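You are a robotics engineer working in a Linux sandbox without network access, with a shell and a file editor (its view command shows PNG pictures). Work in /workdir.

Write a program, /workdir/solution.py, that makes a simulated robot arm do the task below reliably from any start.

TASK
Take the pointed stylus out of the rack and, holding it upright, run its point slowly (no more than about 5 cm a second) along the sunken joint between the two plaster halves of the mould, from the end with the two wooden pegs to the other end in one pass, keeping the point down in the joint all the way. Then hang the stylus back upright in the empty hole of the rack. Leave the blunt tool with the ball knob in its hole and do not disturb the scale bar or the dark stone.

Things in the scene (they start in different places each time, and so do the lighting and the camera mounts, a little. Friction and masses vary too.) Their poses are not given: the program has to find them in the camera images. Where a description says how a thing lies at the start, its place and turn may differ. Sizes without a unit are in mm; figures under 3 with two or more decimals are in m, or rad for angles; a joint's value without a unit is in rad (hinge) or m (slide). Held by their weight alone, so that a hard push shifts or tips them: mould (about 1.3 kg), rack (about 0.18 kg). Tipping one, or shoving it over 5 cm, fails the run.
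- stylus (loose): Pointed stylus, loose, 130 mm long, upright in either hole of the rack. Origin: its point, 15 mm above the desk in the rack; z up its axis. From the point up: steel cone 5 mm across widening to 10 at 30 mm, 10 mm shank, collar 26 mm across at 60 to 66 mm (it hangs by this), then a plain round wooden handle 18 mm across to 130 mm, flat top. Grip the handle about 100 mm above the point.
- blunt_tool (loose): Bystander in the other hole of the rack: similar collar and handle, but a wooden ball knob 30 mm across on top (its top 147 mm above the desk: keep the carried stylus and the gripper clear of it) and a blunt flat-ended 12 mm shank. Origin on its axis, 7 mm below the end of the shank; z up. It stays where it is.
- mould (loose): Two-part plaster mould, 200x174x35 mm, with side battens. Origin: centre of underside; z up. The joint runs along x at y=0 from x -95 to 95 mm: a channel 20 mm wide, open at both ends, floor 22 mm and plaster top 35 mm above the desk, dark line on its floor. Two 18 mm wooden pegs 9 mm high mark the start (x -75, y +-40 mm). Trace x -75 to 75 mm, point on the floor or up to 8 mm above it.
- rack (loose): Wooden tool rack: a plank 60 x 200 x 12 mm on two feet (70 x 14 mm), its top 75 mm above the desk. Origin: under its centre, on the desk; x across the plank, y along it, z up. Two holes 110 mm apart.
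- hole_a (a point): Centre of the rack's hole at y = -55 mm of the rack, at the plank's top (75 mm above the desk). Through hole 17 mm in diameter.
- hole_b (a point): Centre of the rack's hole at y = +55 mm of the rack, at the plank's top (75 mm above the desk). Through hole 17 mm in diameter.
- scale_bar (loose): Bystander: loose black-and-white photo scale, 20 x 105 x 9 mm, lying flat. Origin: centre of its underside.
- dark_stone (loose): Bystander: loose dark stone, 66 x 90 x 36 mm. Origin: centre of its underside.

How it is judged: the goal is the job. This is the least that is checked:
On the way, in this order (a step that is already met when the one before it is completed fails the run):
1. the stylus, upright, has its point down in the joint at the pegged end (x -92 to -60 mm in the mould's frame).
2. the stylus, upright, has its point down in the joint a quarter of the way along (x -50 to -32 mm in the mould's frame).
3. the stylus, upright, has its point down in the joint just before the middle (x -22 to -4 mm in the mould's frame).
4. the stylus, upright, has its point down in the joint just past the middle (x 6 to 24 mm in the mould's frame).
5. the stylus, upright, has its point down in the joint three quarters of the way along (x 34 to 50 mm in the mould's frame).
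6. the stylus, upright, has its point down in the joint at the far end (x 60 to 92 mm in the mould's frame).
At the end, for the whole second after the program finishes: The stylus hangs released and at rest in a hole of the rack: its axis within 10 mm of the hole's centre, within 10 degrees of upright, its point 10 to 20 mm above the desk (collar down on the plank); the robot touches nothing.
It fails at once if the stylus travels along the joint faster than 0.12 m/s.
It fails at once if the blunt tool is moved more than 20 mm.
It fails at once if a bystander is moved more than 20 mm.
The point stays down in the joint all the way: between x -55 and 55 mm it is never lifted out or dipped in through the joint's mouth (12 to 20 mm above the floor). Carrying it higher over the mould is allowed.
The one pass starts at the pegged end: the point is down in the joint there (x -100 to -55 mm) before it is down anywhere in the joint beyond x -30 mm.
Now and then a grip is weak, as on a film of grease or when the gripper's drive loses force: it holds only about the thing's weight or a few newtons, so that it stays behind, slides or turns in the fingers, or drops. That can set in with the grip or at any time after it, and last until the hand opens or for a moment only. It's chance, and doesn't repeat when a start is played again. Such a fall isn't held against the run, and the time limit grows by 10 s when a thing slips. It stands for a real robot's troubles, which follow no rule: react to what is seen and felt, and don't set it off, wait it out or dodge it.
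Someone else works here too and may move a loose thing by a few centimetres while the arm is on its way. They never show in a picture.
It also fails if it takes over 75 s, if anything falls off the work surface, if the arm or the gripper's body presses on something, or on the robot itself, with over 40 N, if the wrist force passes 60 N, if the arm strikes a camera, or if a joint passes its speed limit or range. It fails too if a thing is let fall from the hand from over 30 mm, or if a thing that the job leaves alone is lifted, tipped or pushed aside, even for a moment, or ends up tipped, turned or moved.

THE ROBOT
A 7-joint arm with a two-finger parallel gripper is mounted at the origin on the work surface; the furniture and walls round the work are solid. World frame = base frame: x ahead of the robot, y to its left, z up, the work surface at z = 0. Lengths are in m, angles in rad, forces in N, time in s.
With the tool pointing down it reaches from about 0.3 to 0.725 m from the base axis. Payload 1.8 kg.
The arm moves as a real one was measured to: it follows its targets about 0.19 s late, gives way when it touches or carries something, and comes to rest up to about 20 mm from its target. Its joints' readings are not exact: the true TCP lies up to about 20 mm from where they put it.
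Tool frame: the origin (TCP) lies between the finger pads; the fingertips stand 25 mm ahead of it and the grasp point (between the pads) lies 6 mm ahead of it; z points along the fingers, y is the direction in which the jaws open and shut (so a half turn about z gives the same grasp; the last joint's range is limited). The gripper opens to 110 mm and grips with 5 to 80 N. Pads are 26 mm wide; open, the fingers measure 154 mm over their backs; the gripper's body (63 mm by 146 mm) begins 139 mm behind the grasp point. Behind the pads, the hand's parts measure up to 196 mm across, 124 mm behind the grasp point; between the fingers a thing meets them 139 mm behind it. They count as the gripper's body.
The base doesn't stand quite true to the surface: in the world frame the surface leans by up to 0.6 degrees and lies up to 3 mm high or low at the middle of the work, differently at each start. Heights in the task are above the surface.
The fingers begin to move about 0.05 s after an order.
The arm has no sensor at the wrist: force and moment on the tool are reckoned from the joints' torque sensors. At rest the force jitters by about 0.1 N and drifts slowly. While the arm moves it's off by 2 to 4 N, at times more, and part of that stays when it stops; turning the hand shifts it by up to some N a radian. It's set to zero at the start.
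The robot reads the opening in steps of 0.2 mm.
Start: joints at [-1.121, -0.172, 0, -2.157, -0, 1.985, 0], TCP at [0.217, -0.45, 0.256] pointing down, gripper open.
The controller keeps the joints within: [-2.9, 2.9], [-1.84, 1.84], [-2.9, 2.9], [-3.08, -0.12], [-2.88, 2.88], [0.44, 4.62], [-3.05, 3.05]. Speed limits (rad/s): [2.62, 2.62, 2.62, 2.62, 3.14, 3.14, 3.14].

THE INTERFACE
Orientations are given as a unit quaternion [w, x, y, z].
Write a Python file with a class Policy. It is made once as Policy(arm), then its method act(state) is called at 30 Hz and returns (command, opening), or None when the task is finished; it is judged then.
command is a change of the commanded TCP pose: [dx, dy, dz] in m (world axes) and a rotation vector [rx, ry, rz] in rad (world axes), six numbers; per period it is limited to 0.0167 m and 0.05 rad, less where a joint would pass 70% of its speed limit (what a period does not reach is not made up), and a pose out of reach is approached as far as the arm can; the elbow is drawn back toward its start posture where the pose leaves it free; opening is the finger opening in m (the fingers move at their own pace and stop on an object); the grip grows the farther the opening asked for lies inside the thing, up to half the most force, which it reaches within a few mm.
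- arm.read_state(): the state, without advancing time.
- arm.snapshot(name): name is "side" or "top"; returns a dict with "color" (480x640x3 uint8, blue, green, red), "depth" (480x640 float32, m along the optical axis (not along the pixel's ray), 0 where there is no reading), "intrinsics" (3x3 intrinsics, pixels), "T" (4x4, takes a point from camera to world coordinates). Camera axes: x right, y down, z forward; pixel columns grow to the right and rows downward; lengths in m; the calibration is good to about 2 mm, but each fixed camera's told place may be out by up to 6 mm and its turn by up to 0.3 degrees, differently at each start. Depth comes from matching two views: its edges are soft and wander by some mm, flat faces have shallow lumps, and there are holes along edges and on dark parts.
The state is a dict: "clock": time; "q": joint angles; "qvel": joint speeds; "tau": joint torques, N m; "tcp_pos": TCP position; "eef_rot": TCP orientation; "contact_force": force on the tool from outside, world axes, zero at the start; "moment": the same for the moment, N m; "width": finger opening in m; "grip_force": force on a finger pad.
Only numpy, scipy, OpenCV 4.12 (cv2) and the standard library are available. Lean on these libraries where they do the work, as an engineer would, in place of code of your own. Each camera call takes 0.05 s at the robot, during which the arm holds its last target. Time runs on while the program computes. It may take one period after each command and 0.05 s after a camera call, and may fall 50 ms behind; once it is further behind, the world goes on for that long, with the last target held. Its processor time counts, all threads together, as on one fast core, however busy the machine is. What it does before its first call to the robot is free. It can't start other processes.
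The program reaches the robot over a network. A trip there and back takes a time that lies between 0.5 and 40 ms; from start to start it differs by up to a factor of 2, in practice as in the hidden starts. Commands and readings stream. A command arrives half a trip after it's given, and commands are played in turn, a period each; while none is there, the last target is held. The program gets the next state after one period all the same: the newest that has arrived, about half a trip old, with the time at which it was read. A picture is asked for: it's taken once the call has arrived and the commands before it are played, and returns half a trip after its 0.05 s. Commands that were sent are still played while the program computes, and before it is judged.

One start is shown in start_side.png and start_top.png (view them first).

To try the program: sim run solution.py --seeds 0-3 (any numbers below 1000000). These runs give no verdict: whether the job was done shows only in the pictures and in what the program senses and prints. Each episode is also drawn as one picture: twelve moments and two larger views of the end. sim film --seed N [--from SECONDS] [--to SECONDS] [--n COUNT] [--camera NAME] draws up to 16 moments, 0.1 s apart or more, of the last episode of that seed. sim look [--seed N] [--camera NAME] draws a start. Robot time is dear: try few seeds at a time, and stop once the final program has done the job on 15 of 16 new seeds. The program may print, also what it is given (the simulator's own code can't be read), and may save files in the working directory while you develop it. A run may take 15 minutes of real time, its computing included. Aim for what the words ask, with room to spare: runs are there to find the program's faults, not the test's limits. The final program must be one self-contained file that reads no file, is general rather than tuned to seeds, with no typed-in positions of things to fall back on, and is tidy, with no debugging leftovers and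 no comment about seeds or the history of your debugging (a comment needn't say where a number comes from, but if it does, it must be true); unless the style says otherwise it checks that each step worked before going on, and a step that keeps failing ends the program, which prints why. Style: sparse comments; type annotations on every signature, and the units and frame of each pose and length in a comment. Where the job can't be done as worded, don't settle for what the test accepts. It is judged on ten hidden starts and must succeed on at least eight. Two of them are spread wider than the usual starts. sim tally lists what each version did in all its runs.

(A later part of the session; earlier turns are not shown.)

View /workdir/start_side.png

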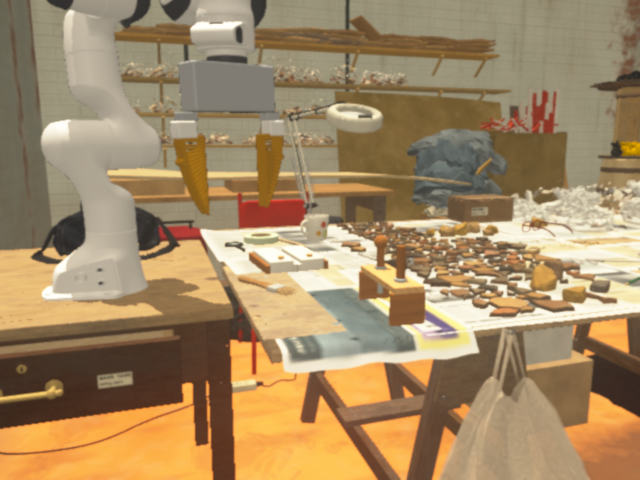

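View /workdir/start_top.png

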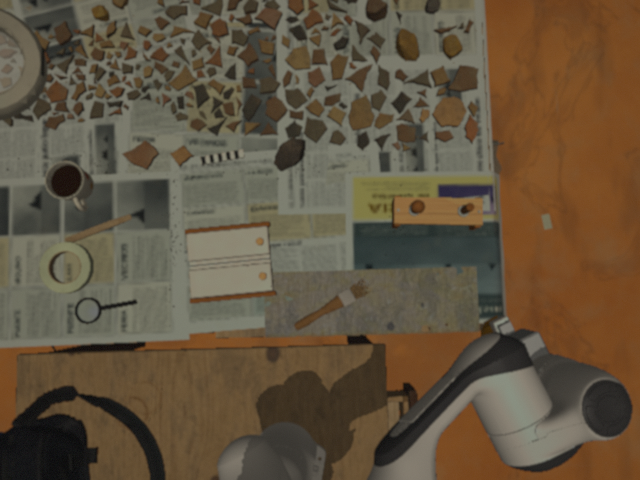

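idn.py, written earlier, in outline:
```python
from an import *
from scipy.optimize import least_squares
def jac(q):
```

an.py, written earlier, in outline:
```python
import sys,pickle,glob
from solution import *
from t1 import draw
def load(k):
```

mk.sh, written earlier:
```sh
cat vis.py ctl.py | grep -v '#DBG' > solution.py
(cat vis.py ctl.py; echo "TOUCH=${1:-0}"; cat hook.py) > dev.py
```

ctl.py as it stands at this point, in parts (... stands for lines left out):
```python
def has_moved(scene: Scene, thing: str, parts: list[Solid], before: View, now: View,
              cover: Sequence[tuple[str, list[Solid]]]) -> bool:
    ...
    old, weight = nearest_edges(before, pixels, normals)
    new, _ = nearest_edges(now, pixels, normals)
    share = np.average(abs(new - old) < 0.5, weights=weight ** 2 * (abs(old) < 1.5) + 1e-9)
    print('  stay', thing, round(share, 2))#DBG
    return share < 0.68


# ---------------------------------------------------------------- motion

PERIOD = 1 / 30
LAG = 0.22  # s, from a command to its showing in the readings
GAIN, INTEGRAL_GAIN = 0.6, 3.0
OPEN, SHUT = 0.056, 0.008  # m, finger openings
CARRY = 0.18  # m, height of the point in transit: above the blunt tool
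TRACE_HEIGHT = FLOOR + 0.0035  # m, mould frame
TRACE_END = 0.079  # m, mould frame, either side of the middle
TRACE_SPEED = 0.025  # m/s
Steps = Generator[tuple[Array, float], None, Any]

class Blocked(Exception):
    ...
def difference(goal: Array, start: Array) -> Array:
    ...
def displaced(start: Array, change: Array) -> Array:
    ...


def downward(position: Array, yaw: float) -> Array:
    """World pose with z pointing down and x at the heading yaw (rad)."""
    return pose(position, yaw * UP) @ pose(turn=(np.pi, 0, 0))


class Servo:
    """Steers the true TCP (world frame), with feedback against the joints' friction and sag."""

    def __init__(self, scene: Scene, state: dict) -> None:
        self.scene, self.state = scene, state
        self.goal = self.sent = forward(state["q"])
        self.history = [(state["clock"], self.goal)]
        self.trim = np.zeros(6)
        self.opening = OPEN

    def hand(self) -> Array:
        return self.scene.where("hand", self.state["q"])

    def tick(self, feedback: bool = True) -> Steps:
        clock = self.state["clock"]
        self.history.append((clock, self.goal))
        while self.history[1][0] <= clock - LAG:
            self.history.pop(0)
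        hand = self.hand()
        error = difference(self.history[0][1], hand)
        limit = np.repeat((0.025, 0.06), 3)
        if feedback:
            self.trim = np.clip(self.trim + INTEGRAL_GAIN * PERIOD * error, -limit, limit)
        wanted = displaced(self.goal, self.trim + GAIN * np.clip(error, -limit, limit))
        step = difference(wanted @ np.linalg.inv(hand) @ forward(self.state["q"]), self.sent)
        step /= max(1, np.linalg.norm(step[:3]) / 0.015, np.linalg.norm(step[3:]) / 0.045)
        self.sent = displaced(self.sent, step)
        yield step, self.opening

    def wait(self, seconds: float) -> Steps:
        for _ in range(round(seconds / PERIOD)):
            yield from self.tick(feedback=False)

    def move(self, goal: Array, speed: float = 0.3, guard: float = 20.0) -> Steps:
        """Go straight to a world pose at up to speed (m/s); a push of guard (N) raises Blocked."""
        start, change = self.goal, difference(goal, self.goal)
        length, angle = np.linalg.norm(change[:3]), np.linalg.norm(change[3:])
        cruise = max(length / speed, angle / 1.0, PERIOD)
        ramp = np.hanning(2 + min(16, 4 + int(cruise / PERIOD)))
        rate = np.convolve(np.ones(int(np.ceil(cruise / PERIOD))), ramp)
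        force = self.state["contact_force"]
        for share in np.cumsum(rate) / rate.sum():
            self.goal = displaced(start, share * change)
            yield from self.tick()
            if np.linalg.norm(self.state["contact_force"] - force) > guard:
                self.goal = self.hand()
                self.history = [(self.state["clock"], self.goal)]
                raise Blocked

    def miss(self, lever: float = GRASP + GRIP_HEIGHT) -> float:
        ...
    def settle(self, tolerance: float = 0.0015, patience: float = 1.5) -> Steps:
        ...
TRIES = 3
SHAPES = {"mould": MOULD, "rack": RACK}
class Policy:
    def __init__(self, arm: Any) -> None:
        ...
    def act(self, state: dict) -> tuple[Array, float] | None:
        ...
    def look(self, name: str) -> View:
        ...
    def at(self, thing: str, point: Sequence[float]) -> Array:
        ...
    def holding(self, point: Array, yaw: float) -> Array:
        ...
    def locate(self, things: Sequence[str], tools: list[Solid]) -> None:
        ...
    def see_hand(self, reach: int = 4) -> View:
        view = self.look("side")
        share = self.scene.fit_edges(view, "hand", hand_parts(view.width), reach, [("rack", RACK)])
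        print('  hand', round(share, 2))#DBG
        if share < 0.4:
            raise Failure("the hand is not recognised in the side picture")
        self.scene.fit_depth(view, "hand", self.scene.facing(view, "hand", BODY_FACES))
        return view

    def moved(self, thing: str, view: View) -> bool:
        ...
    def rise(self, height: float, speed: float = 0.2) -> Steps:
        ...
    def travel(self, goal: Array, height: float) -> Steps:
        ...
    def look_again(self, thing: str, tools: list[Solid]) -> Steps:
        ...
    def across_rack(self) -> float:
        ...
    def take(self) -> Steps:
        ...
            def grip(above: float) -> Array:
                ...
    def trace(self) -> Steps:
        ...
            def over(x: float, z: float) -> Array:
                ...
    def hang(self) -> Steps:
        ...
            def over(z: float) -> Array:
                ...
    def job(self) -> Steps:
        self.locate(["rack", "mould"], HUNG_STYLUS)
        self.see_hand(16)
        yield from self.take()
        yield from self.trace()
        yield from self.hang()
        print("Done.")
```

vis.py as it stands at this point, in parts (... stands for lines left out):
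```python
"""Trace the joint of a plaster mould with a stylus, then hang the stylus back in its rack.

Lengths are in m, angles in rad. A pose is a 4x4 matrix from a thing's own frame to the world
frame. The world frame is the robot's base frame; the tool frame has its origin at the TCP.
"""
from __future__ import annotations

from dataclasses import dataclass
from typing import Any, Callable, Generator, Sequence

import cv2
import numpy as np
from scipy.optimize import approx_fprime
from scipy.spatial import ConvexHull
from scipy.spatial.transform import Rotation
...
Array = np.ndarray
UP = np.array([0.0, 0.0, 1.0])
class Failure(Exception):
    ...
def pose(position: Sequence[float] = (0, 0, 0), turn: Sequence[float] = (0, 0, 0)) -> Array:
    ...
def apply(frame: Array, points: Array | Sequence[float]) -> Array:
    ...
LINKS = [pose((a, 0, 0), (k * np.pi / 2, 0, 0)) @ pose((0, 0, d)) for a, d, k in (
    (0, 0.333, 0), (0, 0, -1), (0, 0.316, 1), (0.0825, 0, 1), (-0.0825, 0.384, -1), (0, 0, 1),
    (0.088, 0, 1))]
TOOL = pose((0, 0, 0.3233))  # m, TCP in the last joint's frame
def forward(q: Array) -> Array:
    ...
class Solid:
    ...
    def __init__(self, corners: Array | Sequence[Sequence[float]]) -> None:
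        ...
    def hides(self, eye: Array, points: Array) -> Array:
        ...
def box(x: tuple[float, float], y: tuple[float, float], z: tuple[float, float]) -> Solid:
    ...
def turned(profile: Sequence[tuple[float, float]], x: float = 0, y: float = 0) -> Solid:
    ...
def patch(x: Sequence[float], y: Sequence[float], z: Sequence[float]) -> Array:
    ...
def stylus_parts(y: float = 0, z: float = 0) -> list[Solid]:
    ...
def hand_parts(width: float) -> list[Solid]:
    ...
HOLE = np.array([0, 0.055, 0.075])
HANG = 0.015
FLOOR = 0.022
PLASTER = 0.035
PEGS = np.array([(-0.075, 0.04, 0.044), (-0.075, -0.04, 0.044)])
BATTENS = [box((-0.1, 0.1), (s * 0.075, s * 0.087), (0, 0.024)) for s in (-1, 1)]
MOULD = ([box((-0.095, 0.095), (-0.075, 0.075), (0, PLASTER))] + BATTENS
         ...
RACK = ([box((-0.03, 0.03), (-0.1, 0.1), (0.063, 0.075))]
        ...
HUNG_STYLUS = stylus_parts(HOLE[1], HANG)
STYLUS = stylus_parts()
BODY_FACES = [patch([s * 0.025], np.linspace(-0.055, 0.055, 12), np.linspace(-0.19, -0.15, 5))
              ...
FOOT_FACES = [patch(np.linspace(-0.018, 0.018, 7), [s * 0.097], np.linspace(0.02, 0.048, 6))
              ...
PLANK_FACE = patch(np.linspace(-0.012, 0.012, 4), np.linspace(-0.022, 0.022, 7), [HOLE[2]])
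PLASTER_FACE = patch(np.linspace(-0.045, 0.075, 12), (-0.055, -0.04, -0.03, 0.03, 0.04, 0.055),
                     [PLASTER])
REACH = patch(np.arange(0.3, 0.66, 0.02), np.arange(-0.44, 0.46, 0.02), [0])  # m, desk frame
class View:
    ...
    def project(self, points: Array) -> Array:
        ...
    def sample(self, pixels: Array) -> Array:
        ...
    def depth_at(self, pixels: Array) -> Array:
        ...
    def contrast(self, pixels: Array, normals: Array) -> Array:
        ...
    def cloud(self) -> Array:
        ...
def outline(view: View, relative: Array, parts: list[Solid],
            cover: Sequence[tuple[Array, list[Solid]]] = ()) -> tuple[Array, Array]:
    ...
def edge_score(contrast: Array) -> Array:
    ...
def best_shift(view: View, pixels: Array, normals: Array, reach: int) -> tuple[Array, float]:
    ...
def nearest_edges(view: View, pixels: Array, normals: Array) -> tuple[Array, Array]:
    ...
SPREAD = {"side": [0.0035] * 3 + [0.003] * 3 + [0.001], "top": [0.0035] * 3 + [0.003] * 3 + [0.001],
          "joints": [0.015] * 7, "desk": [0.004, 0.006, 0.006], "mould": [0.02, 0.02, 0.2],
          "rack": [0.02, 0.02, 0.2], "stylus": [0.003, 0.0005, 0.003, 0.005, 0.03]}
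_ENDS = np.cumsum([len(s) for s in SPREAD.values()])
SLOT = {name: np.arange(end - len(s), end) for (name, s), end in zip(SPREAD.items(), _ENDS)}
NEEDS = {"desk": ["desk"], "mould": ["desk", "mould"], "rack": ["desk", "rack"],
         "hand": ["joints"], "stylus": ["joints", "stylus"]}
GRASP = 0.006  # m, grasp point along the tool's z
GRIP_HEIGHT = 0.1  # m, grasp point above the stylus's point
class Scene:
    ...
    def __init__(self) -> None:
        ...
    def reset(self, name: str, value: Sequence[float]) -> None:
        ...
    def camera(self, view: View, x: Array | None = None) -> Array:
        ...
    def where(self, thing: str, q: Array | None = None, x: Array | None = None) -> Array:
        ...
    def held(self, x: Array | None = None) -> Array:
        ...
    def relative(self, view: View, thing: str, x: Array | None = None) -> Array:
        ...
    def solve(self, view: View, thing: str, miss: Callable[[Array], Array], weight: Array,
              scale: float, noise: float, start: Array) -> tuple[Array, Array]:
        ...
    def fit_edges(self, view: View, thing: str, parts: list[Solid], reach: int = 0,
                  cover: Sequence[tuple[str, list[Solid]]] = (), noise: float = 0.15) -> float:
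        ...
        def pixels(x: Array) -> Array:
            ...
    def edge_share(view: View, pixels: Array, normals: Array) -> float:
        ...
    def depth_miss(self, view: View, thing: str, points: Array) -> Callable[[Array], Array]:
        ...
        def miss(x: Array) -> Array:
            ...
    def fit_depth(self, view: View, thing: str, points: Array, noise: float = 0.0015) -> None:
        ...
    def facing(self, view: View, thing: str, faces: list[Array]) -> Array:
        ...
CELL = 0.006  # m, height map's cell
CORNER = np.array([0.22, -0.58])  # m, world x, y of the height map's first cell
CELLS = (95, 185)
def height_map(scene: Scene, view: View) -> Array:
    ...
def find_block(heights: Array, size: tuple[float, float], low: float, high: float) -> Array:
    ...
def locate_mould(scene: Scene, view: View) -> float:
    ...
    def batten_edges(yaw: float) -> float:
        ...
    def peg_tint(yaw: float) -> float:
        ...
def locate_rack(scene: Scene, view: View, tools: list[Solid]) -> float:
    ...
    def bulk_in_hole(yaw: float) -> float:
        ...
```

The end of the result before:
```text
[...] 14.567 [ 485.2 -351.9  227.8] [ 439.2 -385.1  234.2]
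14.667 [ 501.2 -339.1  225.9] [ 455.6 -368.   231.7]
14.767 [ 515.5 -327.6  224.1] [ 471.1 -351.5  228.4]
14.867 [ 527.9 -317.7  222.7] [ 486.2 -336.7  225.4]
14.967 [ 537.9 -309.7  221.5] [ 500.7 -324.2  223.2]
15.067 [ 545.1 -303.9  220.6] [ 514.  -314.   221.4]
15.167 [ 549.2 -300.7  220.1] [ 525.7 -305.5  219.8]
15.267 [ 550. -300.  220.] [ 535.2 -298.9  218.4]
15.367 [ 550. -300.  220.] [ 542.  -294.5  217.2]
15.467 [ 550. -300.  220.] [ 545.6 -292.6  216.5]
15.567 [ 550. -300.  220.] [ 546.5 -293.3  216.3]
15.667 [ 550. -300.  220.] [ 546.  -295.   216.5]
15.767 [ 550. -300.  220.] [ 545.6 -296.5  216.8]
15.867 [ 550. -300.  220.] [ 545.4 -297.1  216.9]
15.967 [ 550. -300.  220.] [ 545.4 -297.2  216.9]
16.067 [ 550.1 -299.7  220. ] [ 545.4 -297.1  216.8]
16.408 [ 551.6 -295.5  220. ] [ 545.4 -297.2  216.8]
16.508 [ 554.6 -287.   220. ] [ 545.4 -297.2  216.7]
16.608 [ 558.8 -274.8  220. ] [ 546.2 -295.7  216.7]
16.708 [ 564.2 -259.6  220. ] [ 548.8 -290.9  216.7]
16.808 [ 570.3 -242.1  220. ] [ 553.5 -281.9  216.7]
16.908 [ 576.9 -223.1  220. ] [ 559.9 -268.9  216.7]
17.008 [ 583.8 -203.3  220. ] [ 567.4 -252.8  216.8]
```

```bash
cd /workdir; cat > idn4.py <<'E'
from idn import *
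from scipy.ndimage import gaussian_filter1d as gf
L=[pickle.load(open(sorted(glob.glob('data/e*.pkl'))[0],'rb'))[0]]+[pickle.load(open(f,'rb')) for f in sorted(glob.glob('data/l*.pkl'))]
for log in L:
  t=np.array([l[0]['clock'] for l in log]);q=np.array([l[0]['q'] for l in log]);tau=np.array([l[0]['tau'] for l in log])
  vs=np.gradient(q,t,axis=0);a=np.gradient(gf(vs,1,axis=0),t,axis=0)
  G=[pose(p,Rotation.from_quat(r).as_rotvec()) for _,p,r in log]
  S=np.zeros_like(q)
  for i in range(1,len(q)): S[i]=np.clip(S[i-1]+(q[i]-q[i-1])/.0004,-1,1)
  for kx in(0,.5,1):
   for mode in (0,1):
    X=[];Y=[]
    for i in range(16,len(t)-3):
        if t[i+2]-t[i-6]>.3 or abs(vs[i]).max()<.03: continue
        J=jac(q[i]);e=difference(G[i-5],forward(q[i]))
        C=J@np.linalg.inv(np.diag([40,30,50,25,35,25,10.])+kx*J.T*[750,750,750,15,15,15]@J)
        W=np.array([1,1,1,.4,.4,.4])[:,None];s=S[i] if mode==0 else np.tanh(vs[i]/.02)
        X.append(W*np.hstack([C*s,C,C*vs[i],C*a[i],(J@vs[i])[:,None]]));Y.append(W[:,0]*e)
    X=np.vstack(X);Y=np.concatenate(Y);c=np.linalg.lstsq(X,Y)[0]
    print(kx,mode,'rms %.2f'%(np.std(Y-X@c)*1e3),*c[:28].reshape(4,7)*10,c[28].round(3))
E
python3 idn4.py
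```

```text
0 0 rms 3.04 [1.2 1.7 0.1 0.9 4.7 2.4 1.7] [-6.4 -3.3  7.7 -1.1  1.5 -0.1 -0.4] [-9.1 15.  -2.2 12.9 -8.8  0.5 -0.7] [ 1.1  1.8  4.4  1.5 -0.9 -0.1  0. ] 0.108
0 1 rms 3.35 [0.9 2.  1.3 1.3 6.8 3.3 2.2] [-5.8 -3.5  7.4 -0.9  1.6  0.1 -0.2] [ -4.7  15.8  -5.   13.5 -10.4   0.   -0.6] [ 1.1  1.9  4.2  1.3 -1.1 -0.4 -0. ] 0.103
0.5 0 rms 2.56 [1.5 5.9 1.9 7.3 8.  8.3 3.2] [ -5.7 -11.5   9.6   7.5   2.3   0.1  -0.4] [  6.5  26.7  22.4  40.3  -7.5 -14.7   2.3] [11.7  5.3 12.3  2.6 -3.7 -3.8 -0.4] 0.084
0.5 1 rms 3.23 [ 7.8  8.9  8.  10.7 10.2 10.2  4.3] [ -4.1 -11.6   4.6   5.3   3.3   1.9  -0.6] [-31.4  11.3 -28.1  28.3 -14.2 -21.4  -0.5] [11.   5.2 10.5  3.4 -4.4 -4.9 -0.5] 0.093
1 0 rms 2.85 [-0.9  6.8  0.8  6.3 10.3 10.7  4.4] [ -6.  -19.    9.3  14.7   2.7   1.3  -0.4] [ 25.   31.1  37.   52.7 -17.3 -33.    1.4] [16.3  7.7 11.8  1.9 -5.3 -5.5 -0.6] 0.092
1 1 rms 3.56 [11.6 10.5  6.6  8.7 11.8 12.4  5.8] [ -3.5 -17.2  -0.3   9.4   3.6   3.   -0.6] [-37.3  12.3 -14.   44.5 -20.7 -38.1  -1. ] [13.9  7.4  6.3  2.7 -5.5 -7.1 -0.7] 0.096
0 0 rms 2.88 [1.1 1.2 0.5 0.4 1.8 1.7 1.7] [ 2.4 -3.  -3.6 -1.1  1.4  0.5 -0.3] [-27.3  13.9 -29.4   9.8  42.6  18.2  -4.3] [ 2.7  3.3  3.1  1.8  2.7  2.2 -0. ] 0.141
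0 1 rms 2.92 [0.8 2.2 1.9 1.7 9.  4.6 1.9] [ 1.8 -2.3 -2.9 -0.4  1.1  0.3 -0.1] [  9.3  37.6   5.1  29.7 -89.8  24.1   4.1] [ 2.4  3.   3.   1.2  0.3  1.1 -0.1] 0.054
0.5 0 rms 2.59 [2.2 4.2 2.9 6.8 3.6 5.9 3.3] [  4.  -11.1  -5.9   5.5   2.6   1.5  -0.4] [ 16.7  22.5   3.1  39.2 102.2  -5.    2.7] [12.3  7.5 13.7  3.3  6.5 -2.5 -0.2] 0.082
0.5 1 rms 2.80 [ 6.4  6.6 11.5  8.6 14.7  9.7  3.8] [  4.7 -10.5  -6.9   6.2   1.9   2.5  -0.1] [ -25.5   12.7  -89.4   28.8 -164.6  -26.     0.6] [10.2  8.  18.8  3.6  3.8 -3.5 -0.3] 0.09
1 0 rms 2.77 [-0.   5.3  4.   6.1  4.6  7.4  4.7] [  3.9 -18.4  -6.1  12.9   3.2   3.7  -0.4] [ 21.7  18.8 -39.1  34.8  99.5 -22.2   1.1] [15.  11.6 15.7  0.5  7.  -4.1 -0.4] 0.094
1 1 rms 3.00 [ 9.1  9.8 17.7  3.5 18.4 12.4  5.5] [  6.2 -18.   -9.3  13.3   2.3   4.8   0. ] [ -51.     4.  -187.7   33.7 -238.   -45.    -1.4] [12.  12.5 25.   1.3  6.1 -5.6 -0.5] 0.1
0 0 rms 2.90 [1.1 1.2 0.5 0.4 1.8 1.7 1.7] [ 2.3 -3.  -3.5 -1.1  1.4  0.5 -0.3] [-27.3  13.8 -29.4   9.7  42.6  18.2  -4.2] [3.1 3.7 3.3 2.1 2.8 2.4 0. ] 0.149
0 1 rms 2.92 [0.8 2.2 1.9 1.7 9.  4.7 1.9] [ 1.8 -2.3 -2.9 -0.4  1.   0.3 -0.1] [  9.6  37.6   5.4  29.7 -90.6  24.1   4.2] [ 2.8  3.3  3.2  1.5  0.3  1.3 -0. ] 0.062
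0.5 0 rms 2.63 [2.1 4.2 2.7 6.8 3.7 5.9 3.2] [  3.9 -11.1  -5.7   5.5   2.6   1.5  -0.4] [ 16.9  22.4   4.8  39.3 103.2  -4.7   2.8] [13.3  7.7 14.3  3.9  7.1 -2.6 -0. ] 0.09
0.5 1 rms 2.81 [ 6.5  6.6 11.3  8.6 14.9  9.7  3.8] [  4.6 -10.5  -6.8   6.2   1.9   2.5  -0.1] [ -25.9   12.5  -87.4   28.9 -167.6  -26.2    0.7] [11.2  8.3 19.7  4.3  4.2 -3.5 -0.1] 0.098
1 0 rms 2.80 [-0.2  5.2  3.6  6.1  4.7  7.4  4.7] [  3.6 -18.4  -5.9  12.9   3.1   3.7  -0.4] [ 22.1  18.7 -36.6  35.  100.9 -21.8   1.2] [15.8 11.9 16.   1.1  7.6 -4.2 -0.2] 0.102
1 1 rms 3.01 [ 9.2  9.9 17.4  3.4 18.6 12.5  5.5] [  6.1 -18.   -9.2  13.3   2.2   4.8  -0. ] [ -52.     3.5 -184.9   34.1 -241.4  -45.5   -1.3] [12.8 12.8 25.7  2.   6.7 -5.8 -0.3] 0.109
```

```bash
cd /workdir; cat vis.py ctl.py > exp3.py; cat >> exp3.py <<'E'
import pickle
def jacobian(q):
    base=forward(q)
    return approx_fprime(q,lambda a: difference(forward(a),base),1e-5)
class S2(Servo):
    alpha=.25;ff=0.;kp=0.
    def __init__(s,*a):
        super().__init__(*a);s.history=[(s.state['clock']-1,s.goal,s.trim)];s.slack=np.zeros(7)
    def tick(s,feedback=True):
        clock=s.state['clock'];hand=s.hand();J=jacobian(s.state['q'])
        s.slack=np.clip(s.slack+np.linalg.pinv(J)@difference(s.goal,s.history[-1][1])/.001,-1,1)
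        s.history=s.history[-20:]+[(clock,s.goal,s.trim)]
        T=[h[0] for h in s.history]
        past=[s.history[max(0,np.searchsorted(T,clock-l+PERIOD/2)-1)] for l in(.17,.27,.35)]
        e=np.mean([difference(g,hand) for _,g,_ in past],0);s.e=e
        if feedback: s.trim=s.trim+s.alpha*(e+np.mean([p[2] for p in past],0)-s.trim)
        wanted=displaced(s.goal,s.trim+s.kp*e+s.ff*J@(s.slack*[.001,.005,.001,.004,.006,.007,.012]))
        step=difference(wanted,s.sent);s.sent=displaced(s.sent,step)
        yield step,s.opening
class Policy:
    def __init__(s,arm): s.sv=None;s.g=s.run();s.log=[]
    def act(s,st):
        s.sv=s.sv or S2(Scene(),st);s.sv.state=st
        r=next(s.g,None);e=s.sv.e
        s.log.append((st['clock'],*(e[:3]+np.cross(e[3:],[0,0,-.106]))))
        if r is None: np.save('/workdir/ab.npy',s.log)
        return r
    def run(s):
        v=s.sv;P=lambda *p: downward(np.array(p),-.4)
        def hold(T):
            for _ in range(int(T*30)): yield from v.tick()
        yield from v.move(P(.45,.0,.28))
        for v.alpha,v.ff,v.kp in((.25,0,0),(.25,1,0),(.25,.6,0),(.5,.6,0),(.12,1,0),(.25,.6,.3)):
            print(v.state['clock'],v.alpha,v.ff,v.kp)
            yield from v.move(P(.45,.05,.24),.2);yield from hold(1)
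            yield from v.move(P(.45,.05,.2),.04);yield from hold(1)
            yield from v.move(P(.475,.11,.2),.025);yield from hold(.6)
            yield from v.move(P(.475,.11,.26),.05);yield from hold(.4)
E
sim run exp3.py --seeds 3; python3 -c "
from an import *
a=np.load('ab.npy');n=len(a)//3
cv2.imwrite('a.png',np.vstack([plot([('from %.1f'%b[0,0],b[:,1:]*1e3,8)],b[:,0]-b[0,0],400) for b in (a[90:][i:i+(len(a)-90)//3] for i in range(0,len(a)-100,(len(a)-90)//3))]))"
```

View /workdir/a.png

```text
seed 3: ran (65.72 s)
  peaks (forces smoothed over 0.04 s; joint_speed as a share of its limit): {'wrist_N': 2.2, 'joint_speed': 0.23}
  printed:
    2.2583 0.25 0 0
    12.5583 0.25 1 0
    22.925 0.25 0.6 0
    33.2917 0.5 0.6 0
    43.6583 0.12 1 0
    54.025 0.25 0.6 0.3
seed 3 drawn, picture: /workdir/pics/film_20_3.png
1 run
```

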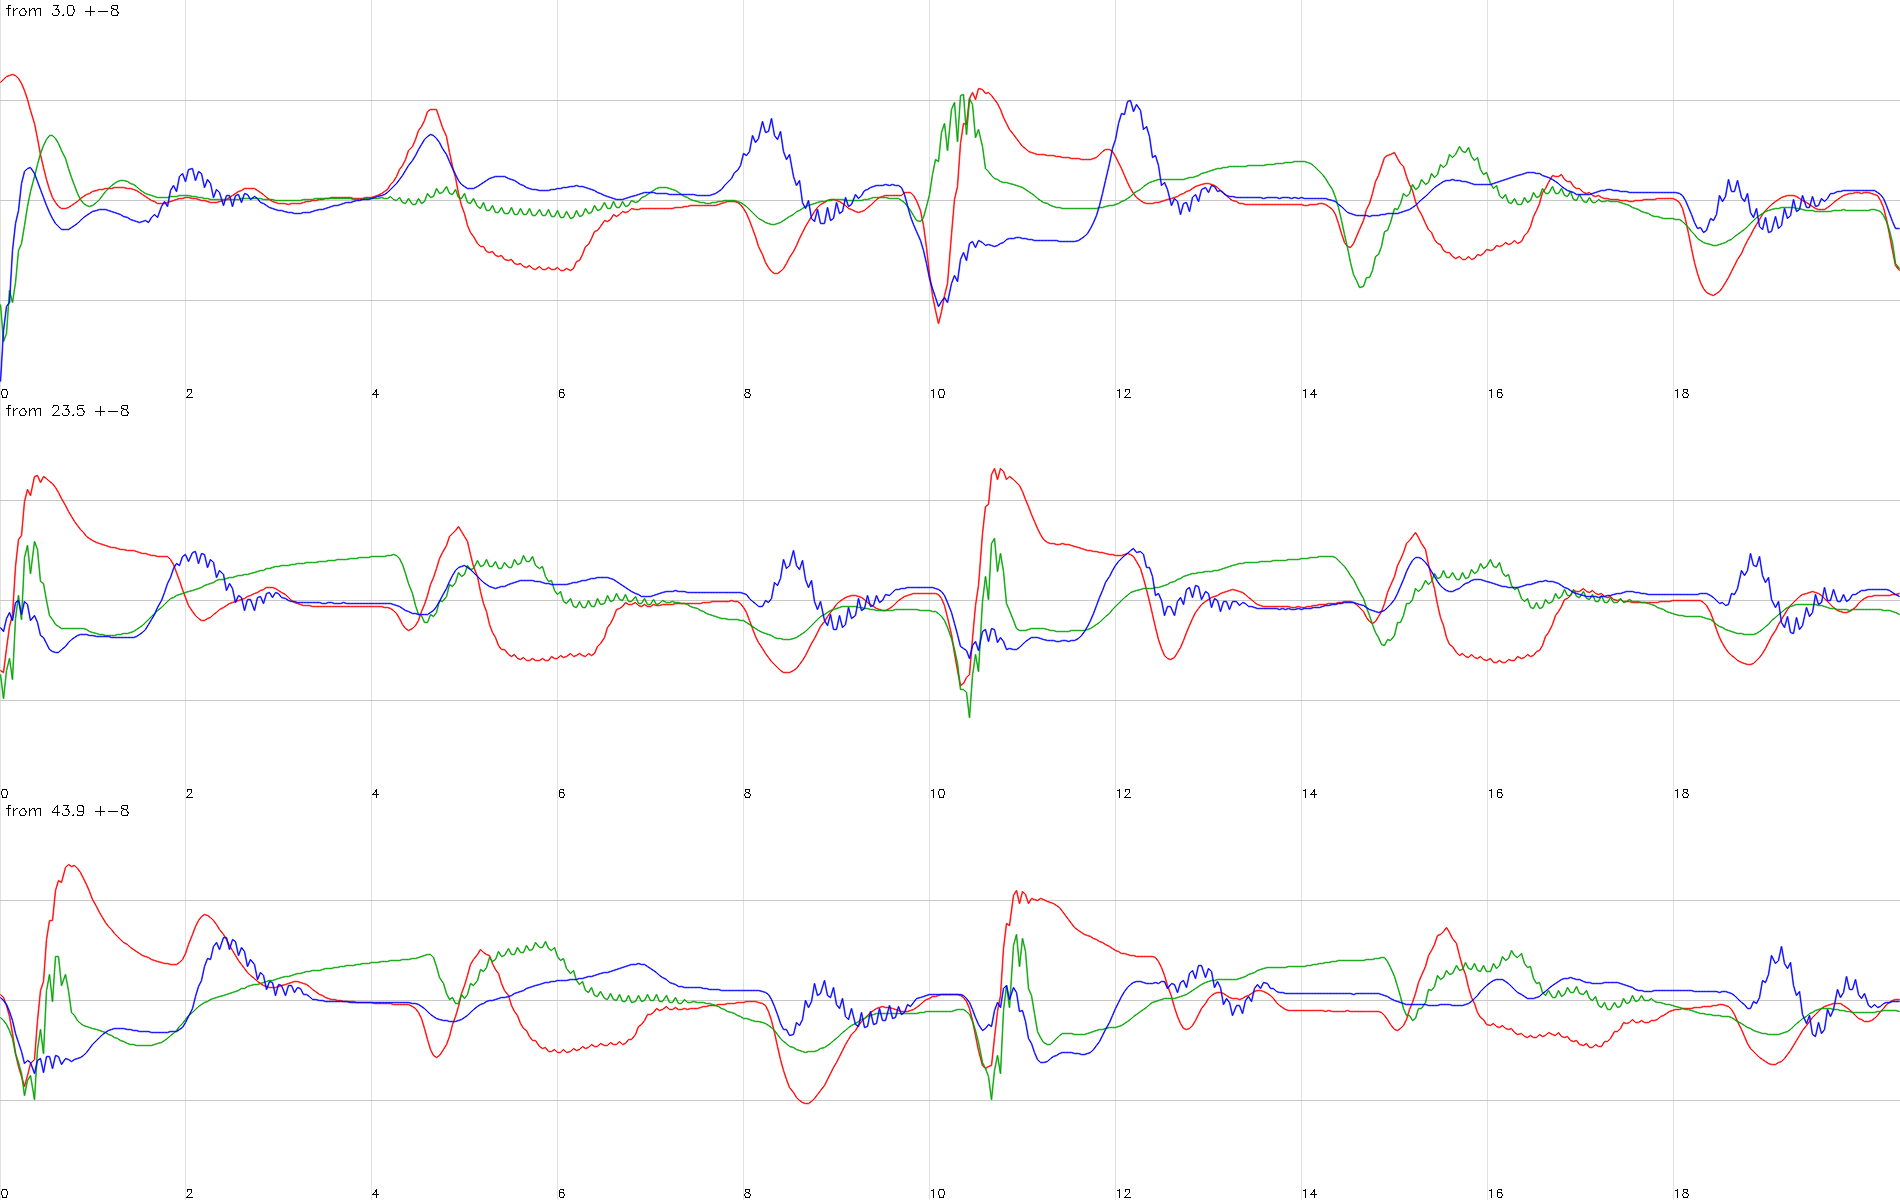

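```bash
cd /workdir; python3 - <<'E'
s=open('exp3.py').read()
s=s.replace("e=np.mean([difference(g,hand) for _,g,_ in past],0);s.e=e","F=pose((0,0,.106));e=np.mean([difference(g@F,hand@F) for _,g,_ in past],0);s.e=e")
s=s.replace("s.trim=s.trim+s.alpha*(","s.trim=s.trim+np.repeat((.35,s.alpha),3)*(")
s=s.replace("wanted=displaced(s.goal,s.trim+s.kp*e+s.ff*J@(s.slack*[.001,.005,.001,.004,.006,.007,.012]))","wanted=displaced(displaced(s.goal@F,s.trim+np.repeat((s.kp,0),3)*e)@np.linalg.inv(F),s.ff*J@(s.slack*[.001,.005,.001,.004,.006,.007,.012]))")
s=s.replace("*(e[:3]+np.cross(e[3:],[0,0,-.106]))","*e")
s=s.replace("((.25,0,0),(.25,1,0),(.25,.6,0),(.5,.6,0),(.12,1,0),(.25,.6,.3))","((.03,0,0),(.03,0,.3),(.03,.7,.3),(.0,.7,.3))")
open('exp3.py','w').write(s)
E
sim run exp3.py --seeds 3; python3 -c "
from an import *
a=np.load('ab.npy');n=len(a)//3
cv2.imwrite('a.png',np.vstack([plot([('from %.1f'%b[0,0],b[:,1:4]*1e3,8),('deg',np.degrees(b[:,4:]),2)],b[:,0]-b[0,0],300) for b in (a[70:][i:i+(len(a)-70)//2] for i in range(0,len(a)-100,(len(a)-70)//2))]))"
```

View /workdir/a.png

```text
seed 3: ran (44.98 s)
  peaks (forces smoothed over 0.04 s; joint_speed as a share of its limit): {'wrist_N': 2.23, 'joint_speed': 0.23}
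  printed:
    2.2583 0.03 0 0
    12.5583 0.03 0 0.3
    22.925 0.03 0.7 0.3
    33.2917 0.0 0.7 0.3
seed 3 drawn, picture: /workdir/pics/film_21_3.png
1 run
```

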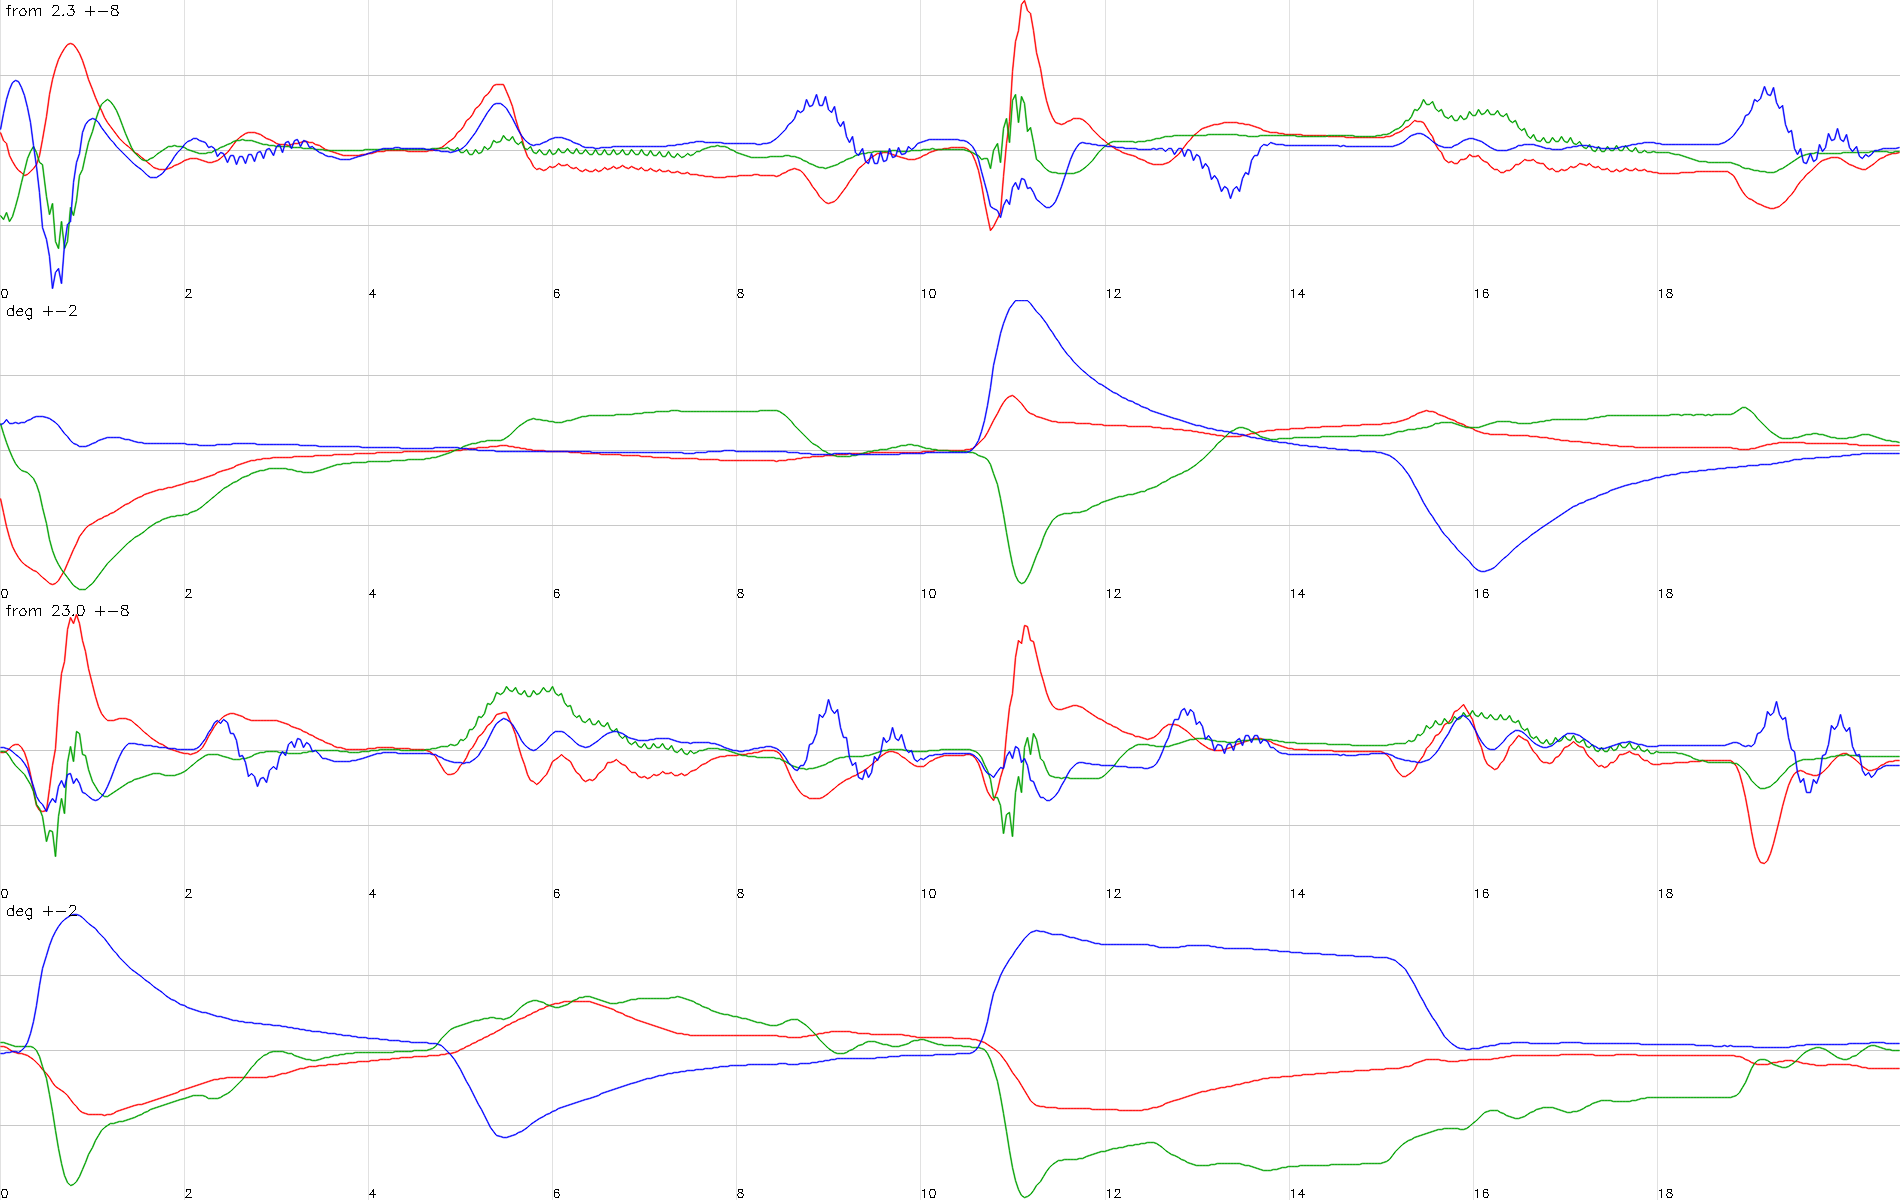

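```bash
cd /workdir; python3 - <<'E'
s=open('ctl.py').read()
a=s.index('class Servo');b=s.index('    def wait(')
s=s[:a]+'''class Servo:
    """Steers the true TCP (world frame), with feedback against the joints' friction and sag."""

    def __init__(self, scene: Scene, state: dict) -> None:
        self.scene, self.state = scene, state
        self.sent = forward(state["q"])
        self.trim = np.zeros(6)
        self.opening = OPEN
        self.stop()

    def hand(self) -> Array:
        return self.scene.where("hand", self.state["q"])

    def stop(self) -> None:
        self.goal = self.hand()
        self.history = deque([(self.state["clock"], self.goal, self.trim)], maxlen=20)

    def tick(self, feedback: bool = True) -> Steps:
        """One period. The trim is what recent commands lacked once their lag had passed."""
        clock, hand = self.state["clock"], self.hand()
        self.history.append((clock, self.goal, self.trim))
        times = [entry[0] for entry in self.history]
        past = [self.history[max(0, bisect(times, clock - lag) - 1)] for lag in LAGS]
        error = np.mean([difference(goal @ FOCUS, hand @ FOCUS) for _, goal, _ in past], 0)
        if feedback:
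            lack = error + np.mean([trim for _, _, trim in past], 0)
            self.trim = np.clip(self.trim + TRIM_RATE * (lack - self.trim), -TRIM_LIMIT, TRIM_LIMIT)
        wanted = displaced(self.goal @ FOCUS, self.trim + GAIN * error)
        step = difference(wanted @ np.linalg.inv(hand @ FOCUS) @ forward(self.state["q"]), self.sent)
        step /= max(1, np.linalg.norm(step[:3]) / 0.015, np.linalg.norm(step[3:]) / 0.045)
        self.sent = displaced(self.sent, step)
        yield step, self.opening

'''+s[b:]
s=s.replace('''LAG = 0.22  # s, from a command to its showing in the readings
GAIN, INTEGRAL_GAIN = 0.6, 3.0
''','''LAGS = (0.15, 0.25, 0.33)  # s, spread of the delay from a command to the readings
FOCUS = pose((0, 0, GRASP + GRIP_HEIGHT))  # tool frame: the feedback acts on the stylus's point
GAIN = np.repeat((0.25, 0.0), 3)
TRIM_RATE = np.repeat((0.3, 0.04), 3)
TRIM_LIMIT = np.repeat((0.025, 0.06), 3)  # m, rad
''')
s=s.replace('''                self.goal = self.hand()
                self.history = [(self.state["clock"], self.goal)]
''','''                self.stop()
''')
s=s.replace("min(16, 4 + int(cruise / PERIOD))","min(24, 6 + int(cruise / PERIOD / 2))")
s=s.replace("        self.see_hand(16)\n","        self.see_hand(16)\n        self.servo.stop()\n")
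s=s.replace('''# ---------------------------------------------------------------- motion
''','''def find_held(scene: Scene, view: View, steel: Array) -> tuple[Array, float, float]:
    """Search for the stylus slid (m) and turned (rad) between the pads, by its steel's colour.

    Returns the best stylus unknowns, their score, and the score of the present ones.
    """
    relative = scene.relative(view, "stylus")
    cover = [(scene.relative(view, "rack"), RACK), (scene.relative(view, "mould"), MOULD[1:])]
    points, normals = outline(view, relative, STYLUS[:2], cover)
    if len(points) < 12:
        return scene.x[SLOT["stylus"]], 0.0, 0.0
    slides = np.r_[0, np.arange(-0.018, 0.046, 0.002) - scene.x[SLOT["stylus"][2]]]
    turns = np.r_[0, np.arange(-0.7, 0.71, 0.02) - scene.x[SLOT["stylus"][4]]]
    hand = scene.relative(view, "hand")
    slid = points - slides[:, None, None] * UP
    pixels = []
    for turn in turns:
        x = scene.x.copy()
        x[SLOT["stylus"][4]] += turn
        pixels.append(view.project(apply(hand @ scene.held(x), slid)))
    pixels = np.array(pixels)

    def unlike(where: Array) -> Array:
        gap = view.sample(where) - steel
        brightness = gap.mean(-1, keepdims=True)
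        distance = np.linalg.norm(gap - 0.7 * brightness, axis=-1)
        return distance / (distance + 25)

    scores = (unlike(pixels + 1.3 * normals) - unlike(pixels - 1.0 * normals)).mean(-1)
    turn, slide = np.unravel_index(scores.argmax(), scores.shape)
    best = scene.x[SLOT["stylus"]] + (0, 0, slides[slide], 0, turns[turn])
    return best, float(scores.max()), float(scores[0, 0])


# ---------------------------------------------------------------- motion
''')
s=s.replace('''        self.scene.fit_depth(view, "hand", self.scene.facing(view, "hand", BODY_FACES))
''','''        self.scene.fit_depth(view, "hand", self.scene.facing(view, "hand", BODY_FACES))
        if view.width < .03: b,s1,s0=find_held(self.scene, view, np.array([125.,125,125])); print('   %.1f held'%self.servo.state['clock'],view.width,b*1e3,'%.2f %.2f'%(s1,s0))#DBG
''')
s=s.replace("        print('  hand', round(share, 2))#DBG\n","        if share<.6: print('  hand', round(share, 2))#DBG\n")
open('ctl.py','w').write(s)
s=open('vis.py').read()
s=s.replace("from dataclasses","from bisect import bisect\nfrom collections import deque\nfrom dataclasses")
open('vis.py','w').write(s)
E
sh mk.sh 0; time sim run dev.py --seeds 2-9
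```

```text
seed 2: ran (62.75 s, 1.82 s of it while the program computed)
  peaks (forces smoothed over 0.04 s; joint_speed as a share of its limit): {'wrist_N': 3.36, 'joint_speed': 0.35}; upsets: ['mould was moved 19 mm at 16.3 s']
  printed:
      stay rack 0.92
      stay rack 0.9
    grip 0.0152 40.00012392203644
       9.1 held 0.0152 [ -0.7   0.   -0.    0.  200. ] 0.27 0.14
       13.2 held 0.0152 [-0.7  0.  -0.   0.  20. ] 0.28 0.27
       17.6 held 0.0152 [-0.7  0.  -0.8  0.  20. ] 0.22 0.21
      stay mould 0.53
    The mould has moved; looking again.
       26.2 held 0.0152 [-0.7  0.  -0.8  0.  40. ] 0.18 0.16
      stay mould 0.99
       28.8 held 0.0152 [-0.7  0.  -0.   0.  40. ] 0.13 0.09
      stay mould 1.0
       31.3 held 0.0152 [-0.7  0.  12.   0.  20. ] 0.12 0.10
       38.7 held 0.0152 [-0.7  0.  -0.   0.  20. ] 0.12 0.11
       45.7 held 0.0152 [-0.7  0.  -0.   0.  40. ] 0.22 0.19
      stay rack 0.54
    The rack has moved; looking again.
       53.4 held 0.0152 [-0.7  0.  -0.   0.  20. ] 0.22 0.20
      stay rack 0.91
       56.1 held 0.0152 [-0.7  0.   2.   0.  20. ] 0.19 0.15
      stay rack 0.88
      stay rack 0.88
    Done.
    joints [ 7.6  1.8  3.9 -7.9 23.4 -0.8 25.7]
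    key 0.57831
seed 3: ran (49.52 s, 1.75 s of it while the program computed)
  peaks (forces smoothed over 0.04 s; joint_speed as a share of its limit): {'wrist_N': 2.81, 'joint_speed': 0.28}; upsets: ['mould was moved 25 mm at 13.8 s']
  printed:
      stay rack 0.91
      stay rack 0.93
    grip 0.0152 39.98661350486145
       8.3 held 0.0152 [ -0.1   0.    2.    0.  180. ] 0.21 0.18
       11.8 held 0.0152 [-0.1  0.   2.   0.   0. ] 0.24 0.22
       15.6 held 0.0152 [ -0.1   0.    2.    0.  -20. ] 0.18 0.15
      stay mould 0.24
    The mould has moved; looking again.
       23.4 held 0.0152 [-0.1  0.   2.   0.   0. ] 0.23 0.20
      stay mould 0.86
       25.4 held 0.0152 [ -0.1   0.    4.    0.  -20. ] 0.21 0.17
      stay mould 0.85
       26.9 held 0.0152 [-0.1  0.   2.   0.   0. ] 0.19 0.17
       34.2 held 0.0152 [ -0.1   0.    2.    0.  -20. ] 0.21 0.17
       40.7 held 0.0152 [-0.1  0.   2.   0.  20. ] 0.23 0.21
      stay rack 0.75
       42.9 held 0.0152 [-0.1  0.   2.   0.   0. ] 0.20 0.19
      stay rack 0.76
      stay rack 0.77
    Done.
    joints [ 3.  -0.   5.6 -6.6 27.2 -5.8 27.1]
    key 0.61677
seed 4: ran (45.07 s, 0.9 s of it while the program computed)
  peaks (forces smoothed over 0.04 s; joint_speed as a share of its limit): {'wrist_N': 3.24, 'joint_speed': 0.31}
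  printed:
      stay rack 0.98
      stay rack 0.97
    grip 0.0152 39.99724469060311
       6.5 held 0.0152 [ -1.6   0.   -0.    0.  200. ] 0.23 0.18
       10.7 held 0.0152 [-1.6  0.  -0.6  0.  40. ] 0.22 0.20
       15.7 held 0.0152 [-1.6  0.  -2.   0.   0. ] 0.26 0.25
      stay mould 0.95
       18.4 held 0.0152 [-1.6  0.  -0.   0.  20. ] 0.21 0.21
      stay mould 0.95
       21.2 held 0.0152 [-1.6  0.   2.   0.   0. ] 0.17 0.16
       28.6 held 0.0152 [-1.6  0.  -2.   0.  20. ] 0.17 0.17
       36.3 held 0.0152 [-1.6  0.  -0.   0.  40. ] 0.22 0.20
      stay rack 0.81
       38.6 held 0.0152 [-1.6  0.  -0.   0.  40. ] 0.25 0.23
      stay rack 0.79
      stay rack 0.84
    Done.
    joints [ 5.2  3.6  5.2 -7.9 21.6 -2.9 25.4]
    key 0.84290
seed 5: ran (44.16 s, 0.99 s of it while the program computed)
  peaks (forces smoothed over 0.04 s; joint_speed as a share of its limit): {'wrist_N': 3.1, 'joint_speed': 0.39}
  printed:
      stay rack 0.97
      stay rack 0.95
    grip 0.0152 39.9998002796201
       8.7 held 0.0152 [-0.5  0.   2.   0.  60. ] 0.19 0.14
       12.7 held 0.0152 [ -0.5   0.   -0.    0.  -20. ] 0.18 0.17
       16.8 held 0.0152 [-0.5  0.  -0.   0.   0. ] 0.20 0.20
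      stay mould 0.96
       18.7 held 0.0152 [-0.5  0.  -0.   0.   0. ] 0.21 0.21
      stay mould 0.96
       20.4 held 0.0152 [-0.5  0.   2.   0.   0. ] 0.16 0.15
       27.9 held 0.0152 [-0.5  0.   2.   0.   0. ] 0.19 0.17
       35.0 held 0.0152 [ -0.5   0.    2.    0.  -20. ] 0.17 0.16
      stay rack 0.8
       37.5 held 0.0152 [-0.5  0.   2.   0.   0. ] 0.13 0.11
      stay rack 0.82
      stay rack 0.81
    Done.
    joints [ 5.   6.6  4.3 -5.3 23.2 -0.9 27.2]
    key 0.50900
seed 6: ran (40.0 s, 1.2 s of it while the program computed)
  peaks (forces smoothed over 0.04 s; joint_speed as a share of its limit): {'wrist_N': 3.55, 'joint_speed': 0.28}
  printed:
      stay rack 0.96
      stay rack 0.94
    grip 0.0152 39.99878621250636
       6.4 held 0.0152 [ -0.9   0.   -0.    0.  240. ] 0.23 0.22
       9.9 held 0.0152 [-0.9  0.  -0.   0.   0. ] 0.34 0.34
       13.6 held 0.0152 [-0.9  0.   2.   0.   0. ] 0.23 0.22
      stay mould 0.93
       15.6 held 0.0152 [-0.9  0.   2.   0.   0. ] 0.18 0.16
      stay mould 0.93
       17.1 held 0.0152 [-0.9  0.  14.   0.   0. ] 0.17 0.13
       24.6 held 0.0152 [-0.9  0.   2.   0.  20. ] 0.12 0.11
       31.2 held 0.0152 [-0.9  0.  -0.   0.  20. ] 0.28 0.25
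      stay rack 0.92
       33.4 held 0.0152 [-0.9  0.  -0.   0.  20. ] 0.23 0.21
      stay rack 0.91
      stay rack 0.92
    Done.
    joints [  4.1  -0.2   3.2 -12.9  29.3  -3.8  27.4]
    key 0.68434
seed 7: ran (43.12 s, 0.67 s of it while the program computed)
  peaks (forces smoothed over 0.04 s; joint_speed as a share of its limit): {'wrist_N': 2.91, 'joint_speed': 0.28}
  printed:
      stay rack 0.9
      stay rack 0.88
    grip 0.0152 39.987058518163394
       8.4 held 0.0152 [ -0.7   0.    2.    0.  160. ] 0.17 0.13
       12.0 held 0.0152 [ -0.7   0.    2.    0.  -20. ] 0.16 0.15
       16.5 held 0.0152 [ -0.7   0.    0.1   0.  -20. ] 0.25 0.23
      stay mould 0.84
       18.6 held 0.0152 [ -0.7   0.    0.1   0.  -20. ] 0.22 0.21
      stay mould 0.83
       20.3 held 0.0152 [ -0.7   0.    0.1   0.  -20. ] 0.23 0.21
       27.6 held 0.0152 [ -0.7   0.    2.    0.  -20. ] 0.20 0.17
       34.2 held 0.0152 [ -0.7   0.    2.    0.  -40. ] 0.14 0.12
      stay rack 0.8
       36.6 held 0.0152 [ -0.7   0.    2.    0.  -20. ] 0.20 0.18
      stay rack 0.8
      stay rack 0.81
    Done.
    joints [ 1.2  0.7  9.6 -9.8 25.7  3.  23.5]
    key 0.68916
seed 8: ran (51.16 s, 0.99 s of it while the program computed)
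  peaks (forces smoothed over 0.04 s; joint_speed as a share of its limit): {'wrist_N': 2.92, 'joint_speed': 0.27}; upsets: ['mould was moved 16 mm at 16.1 s']
  printed:
      stay rack 0.91
      stay rack 0.92
    grip 0.0152 39.9999916087836
       8.9 held 0.0152 [  0.1   0.    2.    0.  -20. ] 0.19 0.17
       12.5 held 0.0152 [  0.1   0.    2.    0.  -40. ] 0.24 0.20
       16.6 held 0.0152 [  0.1   0.   -0.    0.  -20. ] 0.17 0.15
      stay mould 0.14
    The mould has moved; looking again.
       24.4 held 0.0152 [  0.1   0.   -0.    0.  -40. ] 0.18 0.15
      stay mould 0.91
       26.2 held 0.0152 [  0.1   0.    2.    0.  -20. ] 0.12 0.10
      stay mould 0.9
       27.7 held 0.0152 [  0.1   0.    2.    0.  -20. ] 0.12 0.10
       35.1 held 0.0152 [  0.1   0.   -0.    0.  -40. ] 0.14 0.12
       42.3 held 0.0152 [  0.1   0.    2.    0.  -40. ] 0.18 0.16
      stay rack 0.71
       44.7 held 0.0152 [  0.1   0.    2.    0.  -20. ] 0.14 0.14
      stay rack 0.72
      stay rack 0.72
    Done.
    joints [-3.3  4.1 10.  -6.7 30.1 -2.6 22.7]
    key 0.54363
seed 9: ran (58.43 s, 0.87 s of it while the program computed)
  peaks (forces smoothed over 0.04 s; joint_speed as a share of its limit): {'wrist_N': 3.25, 'joint_speed': 0.29}; upsets: ['mould was moved 22 mm at 16.1 s']
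  printed:
      stay rack 0.99
      stay rack 1.0
    grip 0.0152 39.99984570778906
       8.9 held 0.0152 [-0.2  0.   2.   0.  20. ] 0.24 0.23
       12.5 held 0.0152 [-0.2  0.  -0.   0.   0. ] 0.27 0.27
       16.6 held 0.0152 [-0.2  0.  -0.   0.  20. ] 0.21 0.19
      stay mould 0.31
    The mould has moved; looking again.
       24.3 held 0.0152 [-0.2  0.  -0.   0.  20. ] 0.20 0.19
      stay mould 0.94
       26.1 held 0.0152 [-0.2  0.  -0.   0.  20. ] 0.17 0.15
      stay mould 0.91
       27.6 held 0.0152 [-0.2  0.  -2.   0.  20. ] 0.18 0.16
       35.0 held 0.0152 [-0.2  0.  -0.1  0.  20. ] 0.19 0.16
       42.1 held 0.0152 [-0.2  0.   2.   0.   0. ] 0.26 0.25
      stay rack 0.66
    The rack has moved; looking again.
       49.5 held 0.0152 [-0.2  0.  -0.   0.  20. ] 0.26 0.26
      stay rack 1.0
       51.9 held 0.0152 [-0.2  0.  -0.   0.   0. ] 0.22 0.22
      stay rack 1.0
      stay rack 0.98
    Done.
    joints [ 3.6  6.9  9.9 -8.4 22.8  1.3 28.6]
    key 0.57651
seed 2 drawn, picture: /workdir/pics/film_29_2.png
seed 3 drawn, picture: /workdir/pics/film_29_3.png
seed 4 drawn, picture: /workdir/pics/film_29_4.png
seed 5 drawn, picture: /workdir/pics/film_29_5.png
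seed 6 drawn, picture: /workdir/pics/film_29_6.png
seed 7 drawn, picture: /workdir/pics/film_29_7.png
seed 8 drawn, picture: /workdir/pics/film_29_8.png
seed 9 drawn, picture: /workdir/pics/film_29_9.png
8 run

real	7m2.261s
user	0m0.055s
sys	0m0.008s
```

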